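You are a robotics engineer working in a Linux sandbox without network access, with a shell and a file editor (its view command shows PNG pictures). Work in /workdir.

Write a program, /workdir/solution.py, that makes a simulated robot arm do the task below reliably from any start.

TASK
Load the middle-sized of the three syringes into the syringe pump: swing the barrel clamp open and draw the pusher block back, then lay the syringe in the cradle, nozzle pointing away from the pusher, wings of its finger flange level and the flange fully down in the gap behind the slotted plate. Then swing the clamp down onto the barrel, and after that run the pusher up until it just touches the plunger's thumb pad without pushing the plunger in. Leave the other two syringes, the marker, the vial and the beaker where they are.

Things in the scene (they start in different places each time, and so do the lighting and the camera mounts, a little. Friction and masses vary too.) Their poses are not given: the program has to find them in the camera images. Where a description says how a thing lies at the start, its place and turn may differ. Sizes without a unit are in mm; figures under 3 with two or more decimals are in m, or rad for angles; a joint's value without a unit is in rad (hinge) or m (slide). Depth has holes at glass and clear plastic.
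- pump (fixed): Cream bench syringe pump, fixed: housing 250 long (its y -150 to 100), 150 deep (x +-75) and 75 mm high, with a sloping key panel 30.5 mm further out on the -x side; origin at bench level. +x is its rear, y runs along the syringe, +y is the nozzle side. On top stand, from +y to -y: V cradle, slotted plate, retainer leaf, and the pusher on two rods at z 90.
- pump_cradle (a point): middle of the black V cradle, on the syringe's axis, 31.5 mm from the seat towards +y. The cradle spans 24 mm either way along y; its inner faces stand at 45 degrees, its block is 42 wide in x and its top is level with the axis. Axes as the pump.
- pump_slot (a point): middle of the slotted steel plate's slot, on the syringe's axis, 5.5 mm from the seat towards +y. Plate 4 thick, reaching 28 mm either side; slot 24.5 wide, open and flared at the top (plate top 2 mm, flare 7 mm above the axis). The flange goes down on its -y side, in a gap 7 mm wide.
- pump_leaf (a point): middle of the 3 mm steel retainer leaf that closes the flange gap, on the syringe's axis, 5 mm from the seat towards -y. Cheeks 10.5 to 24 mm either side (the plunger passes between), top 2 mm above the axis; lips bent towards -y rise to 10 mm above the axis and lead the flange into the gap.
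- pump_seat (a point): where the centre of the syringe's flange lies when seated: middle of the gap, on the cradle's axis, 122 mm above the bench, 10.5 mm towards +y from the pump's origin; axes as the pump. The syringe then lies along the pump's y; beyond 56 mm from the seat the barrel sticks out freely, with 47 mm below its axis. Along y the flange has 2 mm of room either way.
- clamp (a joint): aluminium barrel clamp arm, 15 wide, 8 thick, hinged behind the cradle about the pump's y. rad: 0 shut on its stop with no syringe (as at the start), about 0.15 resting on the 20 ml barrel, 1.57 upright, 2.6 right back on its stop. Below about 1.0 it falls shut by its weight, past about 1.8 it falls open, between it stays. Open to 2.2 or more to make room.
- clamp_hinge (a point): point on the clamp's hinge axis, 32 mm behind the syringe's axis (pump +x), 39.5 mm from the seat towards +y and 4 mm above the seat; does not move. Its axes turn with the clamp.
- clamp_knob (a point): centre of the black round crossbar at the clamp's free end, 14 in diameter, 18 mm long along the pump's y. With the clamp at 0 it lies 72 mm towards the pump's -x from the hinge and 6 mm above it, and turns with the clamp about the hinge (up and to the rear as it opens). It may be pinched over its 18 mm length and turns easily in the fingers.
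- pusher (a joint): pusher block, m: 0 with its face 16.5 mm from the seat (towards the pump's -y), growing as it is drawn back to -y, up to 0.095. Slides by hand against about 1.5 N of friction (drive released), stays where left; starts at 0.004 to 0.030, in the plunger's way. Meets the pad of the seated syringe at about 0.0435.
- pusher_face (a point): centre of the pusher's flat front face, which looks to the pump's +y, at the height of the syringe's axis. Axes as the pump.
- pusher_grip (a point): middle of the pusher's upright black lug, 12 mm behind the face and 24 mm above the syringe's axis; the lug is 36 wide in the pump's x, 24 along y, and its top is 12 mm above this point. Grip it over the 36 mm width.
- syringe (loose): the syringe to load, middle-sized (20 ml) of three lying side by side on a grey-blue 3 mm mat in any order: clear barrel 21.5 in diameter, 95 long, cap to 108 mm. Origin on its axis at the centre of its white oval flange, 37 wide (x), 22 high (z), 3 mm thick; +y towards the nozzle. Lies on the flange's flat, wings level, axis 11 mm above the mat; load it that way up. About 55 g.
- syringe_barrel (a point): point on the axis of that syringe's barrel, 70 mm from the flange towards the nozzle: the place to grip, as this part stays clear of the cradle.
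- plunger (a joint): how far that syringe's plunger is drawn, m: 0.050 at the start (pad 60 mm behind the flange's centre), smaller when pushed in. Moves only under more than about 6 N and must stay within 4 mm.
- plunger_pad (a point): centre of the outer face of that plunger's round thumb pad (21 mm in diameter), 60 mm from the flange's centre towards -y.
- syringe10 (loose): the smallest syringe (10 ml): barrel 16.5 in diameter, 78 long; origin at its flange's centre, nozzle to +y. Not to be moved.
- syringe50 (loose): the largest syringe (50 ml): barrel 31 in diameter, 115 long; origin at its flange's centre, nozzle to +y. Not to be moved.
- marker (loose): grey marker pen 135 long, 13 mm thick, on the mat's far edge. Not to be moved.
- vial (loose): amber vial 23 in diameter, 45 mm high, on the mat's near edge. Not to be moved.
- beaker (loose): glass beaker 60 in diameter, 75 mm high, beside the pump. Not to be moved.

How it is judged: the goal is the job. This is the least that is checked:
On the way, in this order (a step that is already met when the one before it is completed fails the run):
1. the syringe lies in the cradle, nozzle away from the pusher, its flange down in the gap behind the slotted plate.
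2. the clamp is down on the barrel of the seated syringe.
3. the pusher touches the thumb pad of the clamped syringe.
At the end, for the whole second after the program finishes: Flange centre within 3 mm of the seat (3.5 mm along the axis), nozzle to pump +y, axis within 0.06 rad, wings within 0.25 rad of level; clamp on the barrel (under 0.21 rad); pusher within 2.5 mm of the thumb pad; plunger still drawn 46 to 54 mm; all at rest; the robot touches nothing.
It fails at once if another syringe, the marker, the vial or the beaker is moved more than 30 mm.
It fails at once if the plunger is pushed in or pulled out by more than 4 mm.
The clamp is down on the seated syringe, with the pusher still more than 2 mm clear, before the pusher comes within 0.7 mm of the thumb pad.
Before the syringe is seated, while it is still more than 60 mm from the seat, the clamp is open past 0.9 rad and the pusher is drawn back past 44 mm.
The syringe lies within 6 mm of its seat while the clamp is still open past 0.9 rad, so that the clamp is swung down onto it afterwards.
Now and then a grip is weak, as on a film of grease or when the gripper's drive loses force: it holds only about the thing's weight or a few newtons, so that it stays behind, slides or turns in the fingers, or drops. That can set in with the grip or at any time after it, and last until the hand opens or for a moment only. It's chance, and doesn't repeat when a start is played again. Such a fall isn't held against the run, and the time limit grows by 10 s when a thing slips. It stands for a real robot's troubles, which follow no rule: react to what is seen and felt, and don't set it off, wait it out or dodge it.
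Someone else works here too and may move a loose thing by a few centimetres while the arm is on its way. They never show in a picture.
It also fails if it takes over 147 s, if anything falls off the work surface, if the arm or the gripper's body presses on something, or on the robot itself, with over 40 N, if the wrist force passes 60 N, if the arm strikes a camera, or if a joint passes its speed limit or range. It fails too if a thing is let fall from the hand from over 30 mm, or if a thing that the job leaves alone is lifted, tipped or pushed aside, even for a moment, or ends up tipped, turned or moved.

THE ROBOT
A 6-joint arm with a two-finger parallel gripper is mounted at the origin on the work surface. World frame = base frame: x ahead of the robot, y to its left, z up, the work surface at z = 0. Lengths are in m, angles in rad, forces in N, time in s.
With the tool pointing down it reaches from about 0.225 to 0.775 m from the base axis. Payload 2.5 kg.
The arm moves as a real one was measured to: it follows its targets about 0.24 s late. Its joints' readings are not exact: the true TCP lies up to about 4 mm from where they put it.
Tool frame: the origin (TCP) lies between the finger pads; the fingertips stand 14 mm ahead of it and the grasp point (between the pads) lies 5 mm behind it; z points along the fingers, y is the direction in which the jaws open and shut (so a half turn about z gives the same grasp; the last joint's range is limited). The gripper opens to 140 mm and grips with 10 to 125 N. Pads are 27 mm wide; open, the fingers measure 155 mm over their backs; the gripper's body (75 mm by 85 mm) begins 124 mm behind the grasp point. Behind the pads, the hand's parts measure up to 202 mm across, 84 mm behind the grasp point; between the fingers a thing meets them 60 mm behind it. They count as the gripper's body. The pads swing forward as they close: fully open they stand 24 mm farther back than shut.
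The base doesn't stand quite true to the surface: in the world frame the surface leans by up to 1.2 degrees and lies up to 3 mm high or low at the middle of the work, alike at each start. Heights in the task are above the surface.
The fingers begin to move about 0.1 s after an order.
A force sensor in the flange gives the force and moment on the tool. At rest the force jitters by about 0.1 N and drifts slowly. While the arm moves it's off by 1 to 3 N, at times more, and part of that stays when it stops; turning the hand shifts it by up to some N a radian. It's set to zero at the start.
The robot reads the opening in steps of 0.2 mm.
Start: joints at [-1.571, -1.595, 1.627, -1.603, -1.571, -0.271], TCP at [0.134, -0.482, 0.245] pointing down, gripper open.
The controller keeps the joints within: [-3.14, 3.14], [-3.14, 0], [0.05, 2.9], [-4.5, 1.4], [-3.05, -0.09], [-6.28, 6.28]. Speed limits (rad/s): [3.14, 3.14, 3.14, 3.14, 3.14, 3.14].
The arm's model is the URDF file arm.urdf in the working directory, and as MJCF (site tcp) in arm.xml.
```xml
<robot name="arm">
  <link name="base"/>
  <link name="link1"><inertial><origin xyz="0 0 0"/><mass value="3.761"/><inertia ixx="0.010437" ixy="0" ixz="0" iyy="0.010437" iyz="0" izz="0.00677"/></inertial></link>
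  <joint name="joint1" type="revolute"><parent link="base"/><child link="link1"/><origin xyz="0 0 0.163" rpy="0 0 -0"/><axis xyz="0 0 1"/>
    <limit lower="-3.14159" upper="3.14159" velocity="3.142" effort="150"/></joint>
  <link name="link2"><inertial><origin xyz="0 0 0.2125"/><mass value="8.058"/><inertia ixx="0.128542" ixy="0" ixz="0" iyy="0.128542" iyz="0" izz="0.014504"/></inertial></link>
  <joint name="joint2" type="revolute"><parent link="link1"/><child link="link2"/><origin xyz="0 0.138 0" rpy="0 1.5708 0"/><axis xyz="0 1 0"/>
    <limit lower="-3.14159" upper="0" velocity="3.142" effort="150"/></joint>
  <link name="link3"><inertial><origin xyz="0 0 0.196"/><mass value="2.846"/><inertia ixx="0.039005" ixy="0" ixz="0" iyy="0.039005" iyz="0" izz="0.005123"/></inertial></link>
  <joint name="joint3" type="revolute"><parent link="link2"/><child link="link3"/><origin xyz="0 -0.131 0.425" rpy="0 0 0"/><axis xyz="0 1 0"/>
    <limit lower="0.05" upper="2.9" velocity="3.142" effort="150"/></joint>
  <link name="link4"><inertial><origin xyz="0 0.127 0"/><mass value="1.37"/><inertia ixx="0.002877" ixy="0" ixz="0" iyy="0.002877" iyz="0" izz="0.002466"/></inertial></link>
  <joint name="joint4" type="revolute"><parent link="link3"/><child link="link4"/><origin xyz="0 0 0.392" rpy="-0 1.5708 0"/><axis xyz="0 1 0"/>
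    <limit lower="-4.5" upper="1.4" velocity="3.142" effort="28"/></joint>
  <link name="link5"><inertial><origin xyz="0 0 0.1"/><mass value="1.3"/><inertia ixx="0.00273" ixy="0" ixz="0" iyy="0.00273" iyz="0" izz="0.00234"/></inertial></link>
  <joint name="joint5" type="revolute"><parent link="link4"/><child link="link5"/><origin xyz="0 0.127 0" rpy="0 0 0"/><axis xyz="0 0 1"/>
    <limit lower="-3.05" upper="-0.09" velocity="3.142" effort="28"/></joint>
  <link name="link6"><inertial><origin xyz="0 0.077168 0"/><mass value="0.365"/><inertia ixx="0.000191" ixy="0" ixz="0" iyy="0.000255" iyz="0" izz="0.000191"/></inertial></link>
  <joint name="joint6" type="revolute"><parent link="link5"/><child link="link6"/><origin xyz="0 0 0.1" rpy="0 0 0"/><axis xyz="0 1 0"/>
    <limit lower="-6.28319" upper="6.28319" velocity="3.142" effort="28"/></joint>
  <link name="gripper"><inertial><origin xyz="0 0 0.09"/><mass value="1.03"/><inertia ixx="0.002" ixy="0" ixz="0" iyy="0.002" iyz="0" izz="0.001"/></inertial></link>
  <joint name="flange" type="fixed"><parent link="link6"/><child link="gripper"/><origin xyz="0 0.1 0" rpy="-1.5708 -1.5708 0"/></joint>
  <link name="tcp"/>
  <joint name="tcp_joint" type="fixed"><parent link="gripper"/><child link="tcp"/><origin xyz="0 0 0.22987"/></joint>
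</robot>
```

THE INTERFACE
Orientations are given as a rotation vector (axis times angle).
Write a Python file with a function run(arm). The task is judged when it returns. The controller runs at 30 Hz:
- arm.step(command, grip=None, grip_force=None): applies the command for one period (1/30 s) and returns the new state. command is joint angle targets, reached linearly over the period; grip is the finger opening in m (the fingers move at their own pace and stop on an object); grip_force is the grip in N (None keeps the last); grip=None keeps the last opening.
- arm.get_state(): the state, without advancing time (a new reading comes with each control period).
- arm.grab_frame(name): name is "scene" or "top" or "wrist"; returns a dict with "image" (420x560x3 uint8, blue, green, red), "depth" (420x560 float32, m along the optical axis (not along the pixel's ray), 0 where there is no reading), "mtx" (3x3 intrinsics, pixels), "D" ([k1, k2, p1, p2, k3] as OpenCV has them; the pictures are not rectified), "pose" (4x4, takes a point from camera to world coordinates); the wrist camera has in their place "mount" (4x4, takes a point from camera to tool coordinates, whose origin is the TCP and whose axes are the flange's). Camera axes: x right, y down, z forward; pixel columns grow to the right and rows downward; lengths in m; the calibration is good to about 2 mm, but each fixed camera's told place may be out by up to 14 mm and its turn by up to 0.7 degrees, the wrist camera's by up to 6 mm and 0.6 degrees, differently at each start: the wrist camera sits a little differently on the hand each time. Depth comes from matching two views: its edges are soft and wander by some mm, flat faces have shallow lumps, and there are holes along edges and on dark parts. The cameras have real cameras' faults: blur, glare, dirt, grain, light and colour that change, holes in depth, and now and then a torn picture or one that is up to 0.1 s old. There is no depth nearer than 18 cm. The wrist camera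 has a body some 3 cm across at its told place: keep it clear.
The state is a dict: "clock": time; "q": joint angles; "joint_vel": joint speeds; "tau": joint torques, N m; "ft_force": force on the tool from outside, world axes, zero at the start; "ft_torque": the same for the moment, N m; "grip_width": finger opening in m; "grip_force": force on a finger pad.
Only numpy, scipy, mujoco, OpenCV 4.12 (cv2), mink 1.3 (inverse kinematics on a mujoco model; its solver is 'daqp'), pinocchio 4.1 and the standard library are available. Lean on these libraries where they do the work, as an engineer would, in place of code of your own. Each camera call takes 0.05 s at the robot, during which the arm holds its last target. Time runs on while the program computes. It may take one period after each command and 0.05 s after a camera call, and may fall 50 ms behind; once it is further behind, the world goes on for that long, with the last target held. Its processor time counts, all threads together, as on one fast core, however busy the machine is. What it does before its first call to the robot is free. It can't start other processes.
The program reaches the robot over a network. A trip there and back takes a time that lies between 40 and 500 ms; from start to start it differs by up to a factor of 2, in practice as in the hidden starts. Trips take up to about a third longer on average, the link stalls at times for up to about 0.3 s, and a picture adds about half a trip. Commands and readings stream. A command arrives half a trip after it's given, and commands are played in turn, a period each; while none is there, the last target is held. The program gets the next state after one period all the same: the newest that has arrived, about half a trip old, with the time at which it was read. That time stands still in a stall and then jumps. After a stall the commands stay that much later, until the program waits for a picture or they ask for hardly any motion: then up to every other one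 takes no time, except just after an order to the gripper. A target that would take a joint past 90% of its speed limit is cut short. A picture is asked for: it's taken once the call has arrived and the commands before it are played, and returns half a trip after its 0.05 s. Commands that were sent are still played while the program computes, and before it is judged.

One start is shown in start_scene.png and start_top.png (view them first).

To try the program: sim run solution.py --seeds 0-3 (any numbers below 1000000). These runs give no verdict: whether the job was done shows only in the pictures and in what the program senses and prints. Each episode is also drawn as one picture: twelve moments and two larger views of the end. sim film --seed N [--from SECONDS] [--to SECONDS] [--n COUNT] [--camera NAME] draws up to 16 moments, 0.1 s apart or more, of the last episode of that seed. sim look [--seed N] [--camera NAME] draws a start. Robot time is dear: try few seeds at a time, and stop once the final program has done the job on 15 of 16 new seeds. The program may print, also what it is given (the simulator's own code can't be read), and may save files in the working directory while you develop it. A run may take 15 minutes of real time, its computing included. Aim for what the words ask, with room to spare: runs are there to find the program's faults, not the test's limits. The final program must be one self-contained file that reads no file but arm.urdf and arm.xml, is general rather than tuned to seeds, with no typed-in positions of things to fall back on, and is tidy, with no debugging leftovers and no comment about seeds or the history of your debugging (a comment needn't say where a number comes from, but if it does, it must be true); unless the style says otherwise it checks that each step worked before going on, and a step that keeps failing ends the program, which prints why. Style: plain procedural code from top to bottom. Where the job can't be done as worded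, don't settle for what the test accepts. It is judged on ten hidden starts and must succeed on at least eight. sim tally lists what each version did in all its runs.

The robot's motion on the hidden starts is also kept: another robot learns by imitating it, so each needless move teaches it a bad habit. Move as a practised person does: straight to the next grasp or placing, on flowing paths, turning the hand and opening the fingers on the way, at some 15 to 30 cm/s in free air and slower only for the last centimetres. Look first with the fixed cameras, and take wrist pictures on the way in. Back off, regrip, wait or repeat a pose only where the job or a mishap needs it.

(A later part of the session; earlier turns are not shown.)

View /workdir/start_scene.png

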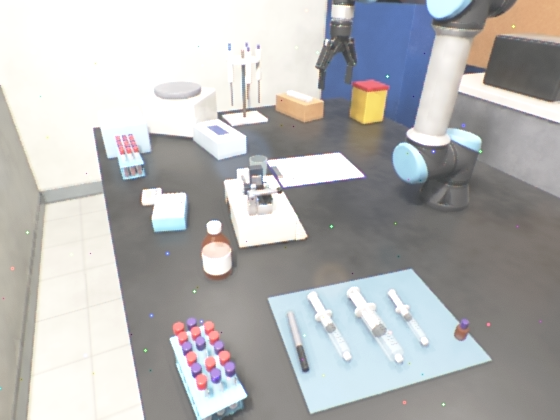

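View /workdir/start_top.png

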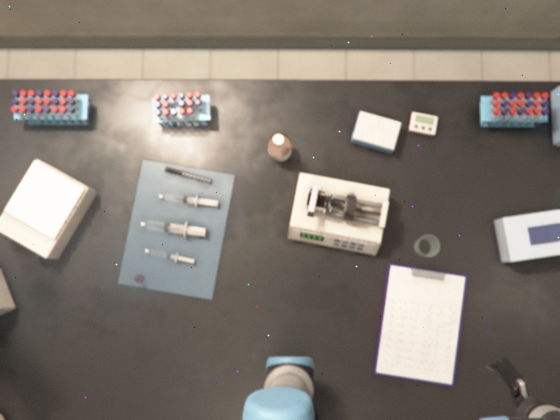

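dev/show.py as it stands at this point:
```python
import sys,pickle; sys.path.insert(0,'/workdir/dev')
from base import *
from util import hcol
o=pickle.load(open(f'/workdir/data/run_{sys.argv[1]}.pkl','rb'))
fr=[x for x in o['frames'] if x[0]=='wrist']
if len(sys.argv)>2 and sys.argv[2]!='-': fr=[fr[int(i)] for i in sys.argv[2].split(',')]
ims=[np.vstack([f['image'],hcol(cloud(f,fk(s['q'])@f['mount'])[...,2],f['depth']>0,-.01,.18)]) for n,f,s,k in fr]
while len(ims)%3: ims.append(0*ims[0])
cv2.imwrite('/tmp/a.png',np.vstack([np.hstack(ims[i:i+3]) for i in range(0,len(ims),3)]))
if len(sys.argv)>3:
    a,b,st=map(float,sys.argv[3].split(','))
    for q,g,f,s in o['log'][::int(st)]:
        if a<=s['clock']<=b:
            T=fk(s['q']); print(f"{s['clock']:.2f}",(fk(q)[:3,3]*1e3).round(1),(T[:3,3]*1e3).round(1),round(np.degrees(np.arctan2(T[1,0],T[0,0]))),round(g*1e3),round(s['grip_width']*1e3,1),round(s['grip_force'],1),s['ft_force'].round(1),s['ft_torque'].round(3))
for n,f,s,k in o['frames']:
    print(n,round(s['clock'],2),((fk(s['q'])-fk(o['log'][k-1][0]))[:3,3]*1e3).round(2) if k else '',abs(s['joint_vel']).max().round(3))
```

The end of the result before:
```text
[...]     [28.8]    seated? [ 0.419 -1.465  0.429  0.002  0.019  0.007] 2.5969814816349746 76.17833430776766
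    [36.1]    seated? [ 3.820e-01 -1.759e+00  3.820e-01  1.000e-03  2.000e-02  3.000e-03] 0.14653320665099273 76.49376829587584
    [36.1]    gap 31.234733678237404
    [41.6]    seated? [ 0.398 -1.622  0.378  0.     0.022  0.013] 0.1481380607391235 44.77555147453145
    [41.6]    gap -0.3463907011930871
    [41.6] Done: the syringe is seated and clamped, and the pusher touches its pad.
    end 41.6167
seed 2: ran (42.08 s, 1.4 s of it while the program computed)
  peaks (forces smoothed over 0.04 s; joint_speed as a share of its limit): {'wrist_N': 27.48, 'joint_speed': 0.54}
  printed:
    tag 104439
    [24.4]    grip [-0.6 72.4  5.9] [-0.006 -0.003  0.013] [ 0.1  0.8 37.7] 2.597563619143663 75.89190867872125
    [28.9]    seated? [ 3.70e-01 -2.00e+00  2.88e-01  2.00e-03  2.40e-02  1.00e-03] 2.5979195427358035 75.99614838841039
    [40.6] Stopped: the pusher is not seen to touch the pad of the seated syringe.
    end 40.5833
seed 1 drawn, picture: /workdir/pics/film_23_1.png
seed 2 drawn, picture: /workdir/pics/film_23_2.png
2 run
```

```bash
cd /workdir; python3 dev/show.py 104439 2,3,4 28,37,4; cp /tmp/a.png /tmp/b.png; python3 dev/show.py 75451 2,4,5 35,42,4
```

View /tmp/a.png

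View /tmp/b.png

View /workdir/pics/film_23_1.png

```text
28.08 [ 664.7 -123.1  207.4] [ 632.6 -106.   201.2] -158 32 32.5 0.0 [-4.4 -1.3  0.4] [-0.026 -0.064  0.064]
29.03 [ 664.7 -123.   206.9] [ 664.6 -123.   207.4] 170 32 32.5 0.0 [-4.9 -0.5 -0.4] [-0.03  -0.071  0.067]
29.18 [ 665.5 -122.8  200.9] [ 664.7 -123.   207.4] 170 32 32.5 0.0 [-4.6 -0.7  0.2] [-0.028 -0.061  0.065]
29.30 [ 666.8 -122.5  187.9] [ 664.7 -123.   207.4] 170 32 32.5 0.0 [-4.7 -1.1  0.1] [-0.029 -0.065  0.067]
29.45 [ 667.5 -122.3  174.6] [ 664.7 -123.1  207.4] 170 32 32.5 0.0 [-4.5 -0.6  0.2] [-0.025 -0.068  0.072]
29.55 [ 667.5 -122.2  164.7] [ 664.7 -123.1  207.4] 170 32 32.5 0.0 [-4.6 -0.7  0.2] [-0.034 -0.062  0.07 ]
29.73 [ 667.5 -122.2  159.3] [ 664.9 -123.   206.4] 170 32 32.5 0.0 [-5.  -0.3  1.1] [-0.022 -0.06   0.07 ]
29.83 [ 667.5 -122.2  158.1] [ 665.4 -122.9  202.8] 170 32 32.5 0.0 [-5.2 -1.3  0.1] [-0.029 -0.06   0.069]
29.98 [ 667.5 -122.2  158.1] [ 666.5 -122.7  192.1] 169 32 32.5 0.0 [-4.9 -2.2 -0. ] [-0.024 -0.068  0.069]
30.12 [ 667.5 -122.2  158.1] [ 667.2 -122.4  179.7] 169 32 32.5 0.0 [-4.3 -1.5 -0.1] [-0.031 -0.06   0.054]
30.22 [ 667.5 -122.2  158.1] [ 667.4 -122.3  172.4] 169 0 32.5 0.0 [-5.1  0.1 -0.2] [-0.026 -0.069  0.068]
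30.36 [ 667.5 -122.2  158.1] [ 667.5 -122.3  164.2] 168 0 32.5 0.0 [-4.4 -1.   0.3] [-0.022 -0.047  0.062]
30.47 [ 667.5 -122.2  158.1] [ 667.5 -122.3  160.8] 168 0 32.5 0.0 [-5.  -1.5 -0.2] [-0.036 -0.056  0.067]
30.62 [ 667.5 -122.2  158.1] [ 667.5 -122.2  158.9] 168 0 32.5 0.0 [-5.  -0.8  0.1] [-0.032 -0.054  0.068]
30.63 [ 667.5 -122.2  158.1] [ 667.5 -122.2  158.8] 168 0 32.5 0.0 [-5.5 -1.   0. ] [-0.025 -0.055  0.062]
30.93 [ 667.5 -122.2  158.1] [ 667.6 -122.   158.4] 168 0 17.3 16.2 [-5.5  0.8  2.9] [0.485 0.226 0.175]
31.05 [ 668.  -122.3  157.2] [ 667.6 -122.   158.4] 168 0 17.3 16.2 [-5.6  0.6  2.8] [0.488 0.244 0.176]
31.18 [ 667.9 -122.3  157.8] [ 667.6 -122.   158.4] 168 0 17.3 16.2 [-5.9  0.9  3.3] [0.486 0.258 0.176]
31.32 [ 664.8 -121.8  165.2] [ 667.6 -122.   158.4] 168 0 17.3 16.3 [-5.3  0.7  3.1] [0.492 0.268 0.168]
31.44 [ 656.1 -120.2  178. ] [ 667.6 -122.   158.4] 168 0 17.3 16.3 [-5.4  0.8  3.2] [0.496 0.267 0.17 ]
31.55 [ 643.1 -117.7  189.2] [ 667.6 -122.   158.4] 168 0 17.3 16.3 [-6.5  1.2  3.8] [0.556 0.514 0.18 ]
31.73 [ 628.9 -114.9  196.5] [ 667.7 -122.1  158.2] 168 0 17.3 16.7 [-9.9  1.8  8.4] [0.819 1.64  0.192]
31.82 [ 613.4 -111.8  200.5] [ 667.5 -122.1  158.7] 168 0 17.3 15.9 [-3.4  0.1 -1.5] [ 0.267 -0.218  0.174]
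31.99 [ 597.5 -108.5  200.9] [ 663.3 -121.4  166.1] 168 0 17.3 15.7 [-3.3 -0.6 -4.9] [ 0.032 -0.453  0.183]
32.11 [ 581.8 -105.2  197.7] [ 656.5 -120.3  175.1] 168 0 17.3 15.7 [-3.4 -2.7 -5.1] [-0.3   -0.387  0.176]
32.23 [ 567.3 -102.1  191.2] [ 646.2 -118.6  184.8] 168 0 17.3 15.7 [-4.1 -3.1 -3.2] [-0.85  -0.379  0.198]
32.33 [554.4 -99.3 181.6] [ 636.4 -117.   191.1] 168 0 17.3 15.7 [-3.2 -4.1 -2.9] [-1.432 -0.411  0.196]
32.48 [543.6 -96.9 168.4] [ 621.1 -114.3  197.2] 168 0 17.3 15.7 [-3.7 -8.3 -3.2] [-2.379 -0.484  0.212]
32.65 [537.1 -95.3 154.3] [ 600.9 -110.8  199.6] 168 0 17.3 15.8 [ -4.  -12.2  -3.2] [-3.665 -0.483  0.209]
32.79 [535.3 -94.8 146.4] [ 584.6 -107.9  197.2] 168 0 17.3 16.1 [ -3.1 -15.1   0.6] [-4.698 -0.195  0.215]
32.93 [535.4 -94.8 145.8] [ 570.  -105.3  191.5] 168 0 17.3 16.5 [ -6.8 -18.6   2.5] [-5.633  0.407  0.225]
33.04 [535.7 -94.9 146.8] [ 559.8 -103.4  184.8] 168 0 17.3 16.9 [-10.1 -19.7   7.9] [-6.139  1.667  0.226]
33.17 [535.7 -94.9 146.8] [ 549.1 -101.4  174.2] 168 0 17.3 17.4 [-16.3 -20.8   9.7] [-6.688  3.678  0.234]
33.29 [535.7 -94.9 146.8] [541.1 -99.9 162.2] 168 0 17.3 17.5 [-18.3 -22.5   7.2] [-7.313  4.516  0.228]
33.43 [535.7 -94.9 146.8] [536.6 -98.9 152.3] 168 0 17.3 17.5 [-16.  -24.5   5. ] [-7.931  3.865  0.234]
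33.58 [535.7 -94.9 146.8] [535.3 -98.7 148.5] 168 32 17.3 17.4 [-15.5 -25.2   3.9] [-8.201  3.222  0.255]
33.71 [535.7 -94.9 147.9] [535.  -98.6 147.6] 168 32 17.3 17.4 [-14.5 -26.5   4.4] [-8.23   3.067  0.247]
33.85 [535.7 -94.9 155.6] [534.9 -98.6 147.3] 168 32 17.3 17.4 [-14.5 -26.    4.1] [-8.24   3.02   0.247]
33.95 [535.7 -95.5 171.9] [534.9 -98.6 147.3] 168 32 17.3 17.4 [-14.2 -26.6   4.1] [-8.249  3.001  0.242]
34.09 [ 536.  -101.   186.4] [535.5 -95.7 146.9] 168 32 31.1 0.0 [-4.1  0.2  0.4] [ 0.07  -0.076  0.061]
34.24 [ 536.3 -107.1  190.7] [535.6 -94.9 147.1] 168 32 32.0 0.0 [-4.3 -1.6 -0.6] [-0.032 -0.05   0.066]
34.39 [ 536.3 -107.4  190.9] [535.6 -94.9 150.8] 168 32 32.0 0.0 [-4.6 -0.4 -1.3] [-0.049 -0.039  0.053]
34.47 [ 536.3 -107.4  190.9] [535.6 -94.9 155.5] 168 32 32.0 0.0 [-4.4 -0.9 -1.8] [-0.038 -0.046  0.058]
35.38 [ 536.3 -107.4  190.9] [ 536.3 -107.4  190.8] 161 32 32.0 0.0 [-4.4 -0.  -0.5] [-0.05  -0.038  0.059]
35.54 [ 536.3 -107.4  190.9] [ 536.3 -107.4  190.9] 161 32 32.0 0.0 [-4.6 -0.2 -0.8] [-0.049 -0.045  0.065]
36.38 [ 536.3 -107.4  190.9] [ 536.3 -107.4  190.9] 161 32 32.0 0.0 [-4.3 -0.1 -1. ] [-0.042 -0.043  0.069]
36.61 [ 536.3 -107.4  190.9] [ 536.3 -107.4  190.9] 161 32 32.0 0.0 [-4.2 -0.2 -0.8] [-0.043 -0.047  0.056]
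top 0.47  0.002
wrist 4.66 [-0.1  -0.09  0.01] 0.003
wrist 17.65 [ 0.01 -0.18  0.19] 0.006
wrist 24.24 [-0.    0.15  0.07] 0.004
wrist 28.81 [-0.29  0.16 -0.08] 0.047
wrist 35.24 [ 0.02  0.13 -0.18] 0.013
wrist 36.27 [-0.  0. -0.] 0.002
wrist 37.32 [-0.    0.   -0.01] 0.001
wrist 38.38 [-0.  0. -0.] 0.002
wrist 39.43 [ 0. -0.  0.] 0.002
wrist 40.52 [-0.  0. -0.] 0.003
35.06 [ 592.7 -202.3  207.1] [ 569.1 -149.5  201. ] 134 32 32.0 0.0 [-10.5   9.9  -1.1] [0.041 0.05  0.086]
35.20 [ 592.7 -202.3  207.1] [ 577.5 -168.   203.2] 122 32 32.0 0.0 [-11.    9.9  -1.3] [0.003 0.033 0.121]
36.12 [ 592.7 -202.3  207.1] [ 592.7 -202.2  207.1] 100 50 32.0 0.0 [-9.1 13.4  0.6] [0.049 0.027 0.165]
36.27 [ 592.7 -201.8  204.4] [ 592.7 -202.3  207.1] 100 50 32.0 0.0 [-8.9 13.3  0.3] [0.05  0.028 0.171]
36.41 [ 592.5 -200.   193.2] [ 592.7 -202.3  207.1] 100 50 32.0 0.0 [-9.  13.5  0.4] [0.05  0.03  0.167]
36.53 [ 592.3 -198.2  177.8] [ 592.7 -202.3  207.1] 100 50 32.0 0.0 [-9.  13.5  0.5] [0.054 0.033 0.176]
36.65 [ 592.3 -197.7  165.7] [ 592.7 -202.2  207. ] 100 50 49.8 0.0 [-8.8 13.4  0.5] [0.047 0.032 0.169]
36.80 [ 592.3 -197.7  155.2] [ 592.7 -201.7  203.9] 100 50 50.0 0.0 [-9.1 12.7 -0.3] [0.026 0.028 0.165]
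36.91 [ 592.3 -197.7  147.4] [ 592.7 -200.8  197.4] 100 50 50.0 0.0 [-8.4 11.8  1.6] [0.053 0.021 0.144]
37.07 [ 592.3 -197.7  144.4] [ 592.5 -199.1  183.9] 100 50 50.0 0.0 [-8.5 13.2  0.6] [0.063 0.015 0.163]
37.17 [ 592.3 -197.7  144.2] [ 592.5 -198.4  174.6] 99 50 50.0 0.0 [-7.7 13.7  0.4] [0.053 0.016 0.157]
37.33 [ 592.3 -197.7  144.2] [ 592.4 -198.   161.7] 99 50 50.0 0.0 [-8.9 13.7  0.2] [0.048 0.021 0.166]
37.45 [ 592.3 -197.7  144.2] [ 592.3 -197.8  153.8] 99 0 50.0 0.0 [-7.5 12.8  0.9] [0.056 0.007 0.148]
37.60 [ 592.3 -197.7  144.2] [ 592.3 -197.8  147.7] 99 0 50.0 0.0 [-8.2 13.3  0.4] [0.05  0.023 0.17 ]
37.73 [ 592.3 -197.7  144.2] [ 592.3 -197.7  145.4] 99 0 50.0 0.0 [-8.  13.6  0.2] [0.051 0.016 0.158]
37.86 [ 592.3 -197.7  144.2] [ 592.3 -197.7  144.6] 99 0 50.0 0.0 [-8.2 13.5  0.3] [0.047 0.017 0.167]
38.00 [ 592.3 -197.7  144.2] [ 592.2 -197.9  144.6] 99 0 34.8 29.8 [-10.7  12.7   0.1] [-0.126  0.762  0.492]
38.12 [ 592.3 -197.7  144.2] [ 592.2 -197.9  144.5] 99 0 34.8 30.3 [-11.   12.9   4.4] [0.034 0.932 0.494]
38.23 [ 592.  -196.1  144.2] [ 592.2 -197.9  144.5] 99 0 34.8 30.4 [-10.4  13.1   4.2] [0.045 0.96  0.495]
38.36 [ 591.1 -190.6  144.3] [ 592.2 -197.9  144.5] 99 0 34.8 30.4 [-10.7  13.1   4.8] [0.055 0.962 0.485]
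38.53 [ 589.7 -182.3  144.4] [ 592.2 -197.9  144.5] 99 0 34.8 30.4 [-10.7  13.    4.6] [0.035 0.966 0.49 ]
38.67 [ 588.4 -174.4  144.5] [ 592.2 -197.8  144.5] 99 0 34.8 30.3 [-9.9 11.3  3.8] [-0.557  0.732  0.514]
38.78 [ 587.7 -169.6  144.6] [ 592.  -196.7  144.6] 99 0 34.8 30.3 [-10.   10.7   4.2] [-0.587  0.777  0.533]
38.93 [ 587.3 -167.5  144.6] [ 591.1 -192.1  144.6] 99 0 34.8 30.4 [-10.8  10.8   4.1] [-0.661  1.011  0.524]
39.00 [ 587.1 -166.4  144.6] [ 590.6 -189.   144.6] 99 0 34.8 30.4 [-12.4  10.4   4.4] [-0.694  1.207  0.541]
39.20 [ 587.1 -166.   144.6] [ 588.7 -178.6  144.7] 99 0 34.8 30.4 [-14.4  10.1   4.1] [-0.771  1.842  0.54 ]
39.28 [ 587.1 -165.9  144.6] [ 588.1 -175.   144.8] 99 0 34.8 30.5 [-14.7   9.7   4.8] [-0.771  1.993  0.545]
39.44 [ 587.1 -165.9  144.6] [ 587.2 -170.3  144.8] 99 0 34.8 30.5 [-15.6  10.    4.8] [-0.795  2.188  0.569]
39.58 [ 587.1 -165.9  144.6] [ 586.8 -168.2  144.9] 99 0 34.8 30.6 [-15.   10.2   5.3] [-0.797  2.266  0.557]
39.73 [ 587.1 -165.9  144.6] [ 586.6 -167.   144.9] 99 0 34.8 30.6 [-15.2  10.6   5.2] [-0.807  2.316  0.566]
39.85 [ 587.1 -165.9  144.6] [ 586.6 -166.8  144.9] 99 50 34.8 30.6 [-14.8   9.    4.4] [-1.157  2.188  0.587]
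40.00 [ 587.1 -165.9  145.7] [ 586.6 -166.8  144.9] 99 50 34.8 30.6 [-14.9   8.6   4.3] [-1.351  2.102  0.587]
40.12 [ 587.1 -165.9  153.5] [ 586.6 -166.8  144.9] 99 50 34.8 30.6 [-14.6   8.2   4.1] [-1.394  2.084  0.598]
40.21 [ 587.4 -167.3  170.9] [ 586.6 -166.8  144.9] 99 50 34.8 30.6 [-14.9   8.2   4.9] [-1.396  2.081  0.591]
40.41 [ 588.7 -173.4  191.5] [ 587.  -166.   144.7] 99 50 50.0 0.0 [-8.5 12.8 -0. ] [0.039 0.017 0.168]
40.53 [ 590.2 -180.   204.5] [ 587.  -165.9  145.5] 99 50 50.0 0.0 [-8.3 13.3 -0.5] [0.041 0.013 0.161]
40.67 [ 590.6 -181.9  207.4] [ 587.  -166.   150.5] 99 50 50.0 0.0 [-8.8 12.3 -1.6] [0.039 0.022 0.162]
40.78 [ 590.6 -181.9  207.4] [ 587.2 -166.7  160.7] 99 50 50.0 0.0 [-7.9 14.8 -0.4] [0.067 0.023 0.158]
40.92 [ 590.6 -181.9  207.4] [ 588.3 -170.5  178.5] 99 50 50.0 0.0 [-8.6 13.6  0.5] [0.052 0.019 0.159]
top 0.38  0.003
wrist 4.57 [-0.08 -0.09  0.01] 0.004
wrist 17.3 [ 0.04 -0.44  0.36] 0.007
wrist 23.6 [-0.07  0.21  0.1 ] 0.006
wrist 28.06 [-0.37  0.04 -0.09] 0.052
wrist 28.64 [-0. -0. -0.] 0.003
wrist 35.93 [-0.08  0.17 -0.03] 0.017
wrist 41.52 [-0.02  0.16 -0.36] 0.009
```

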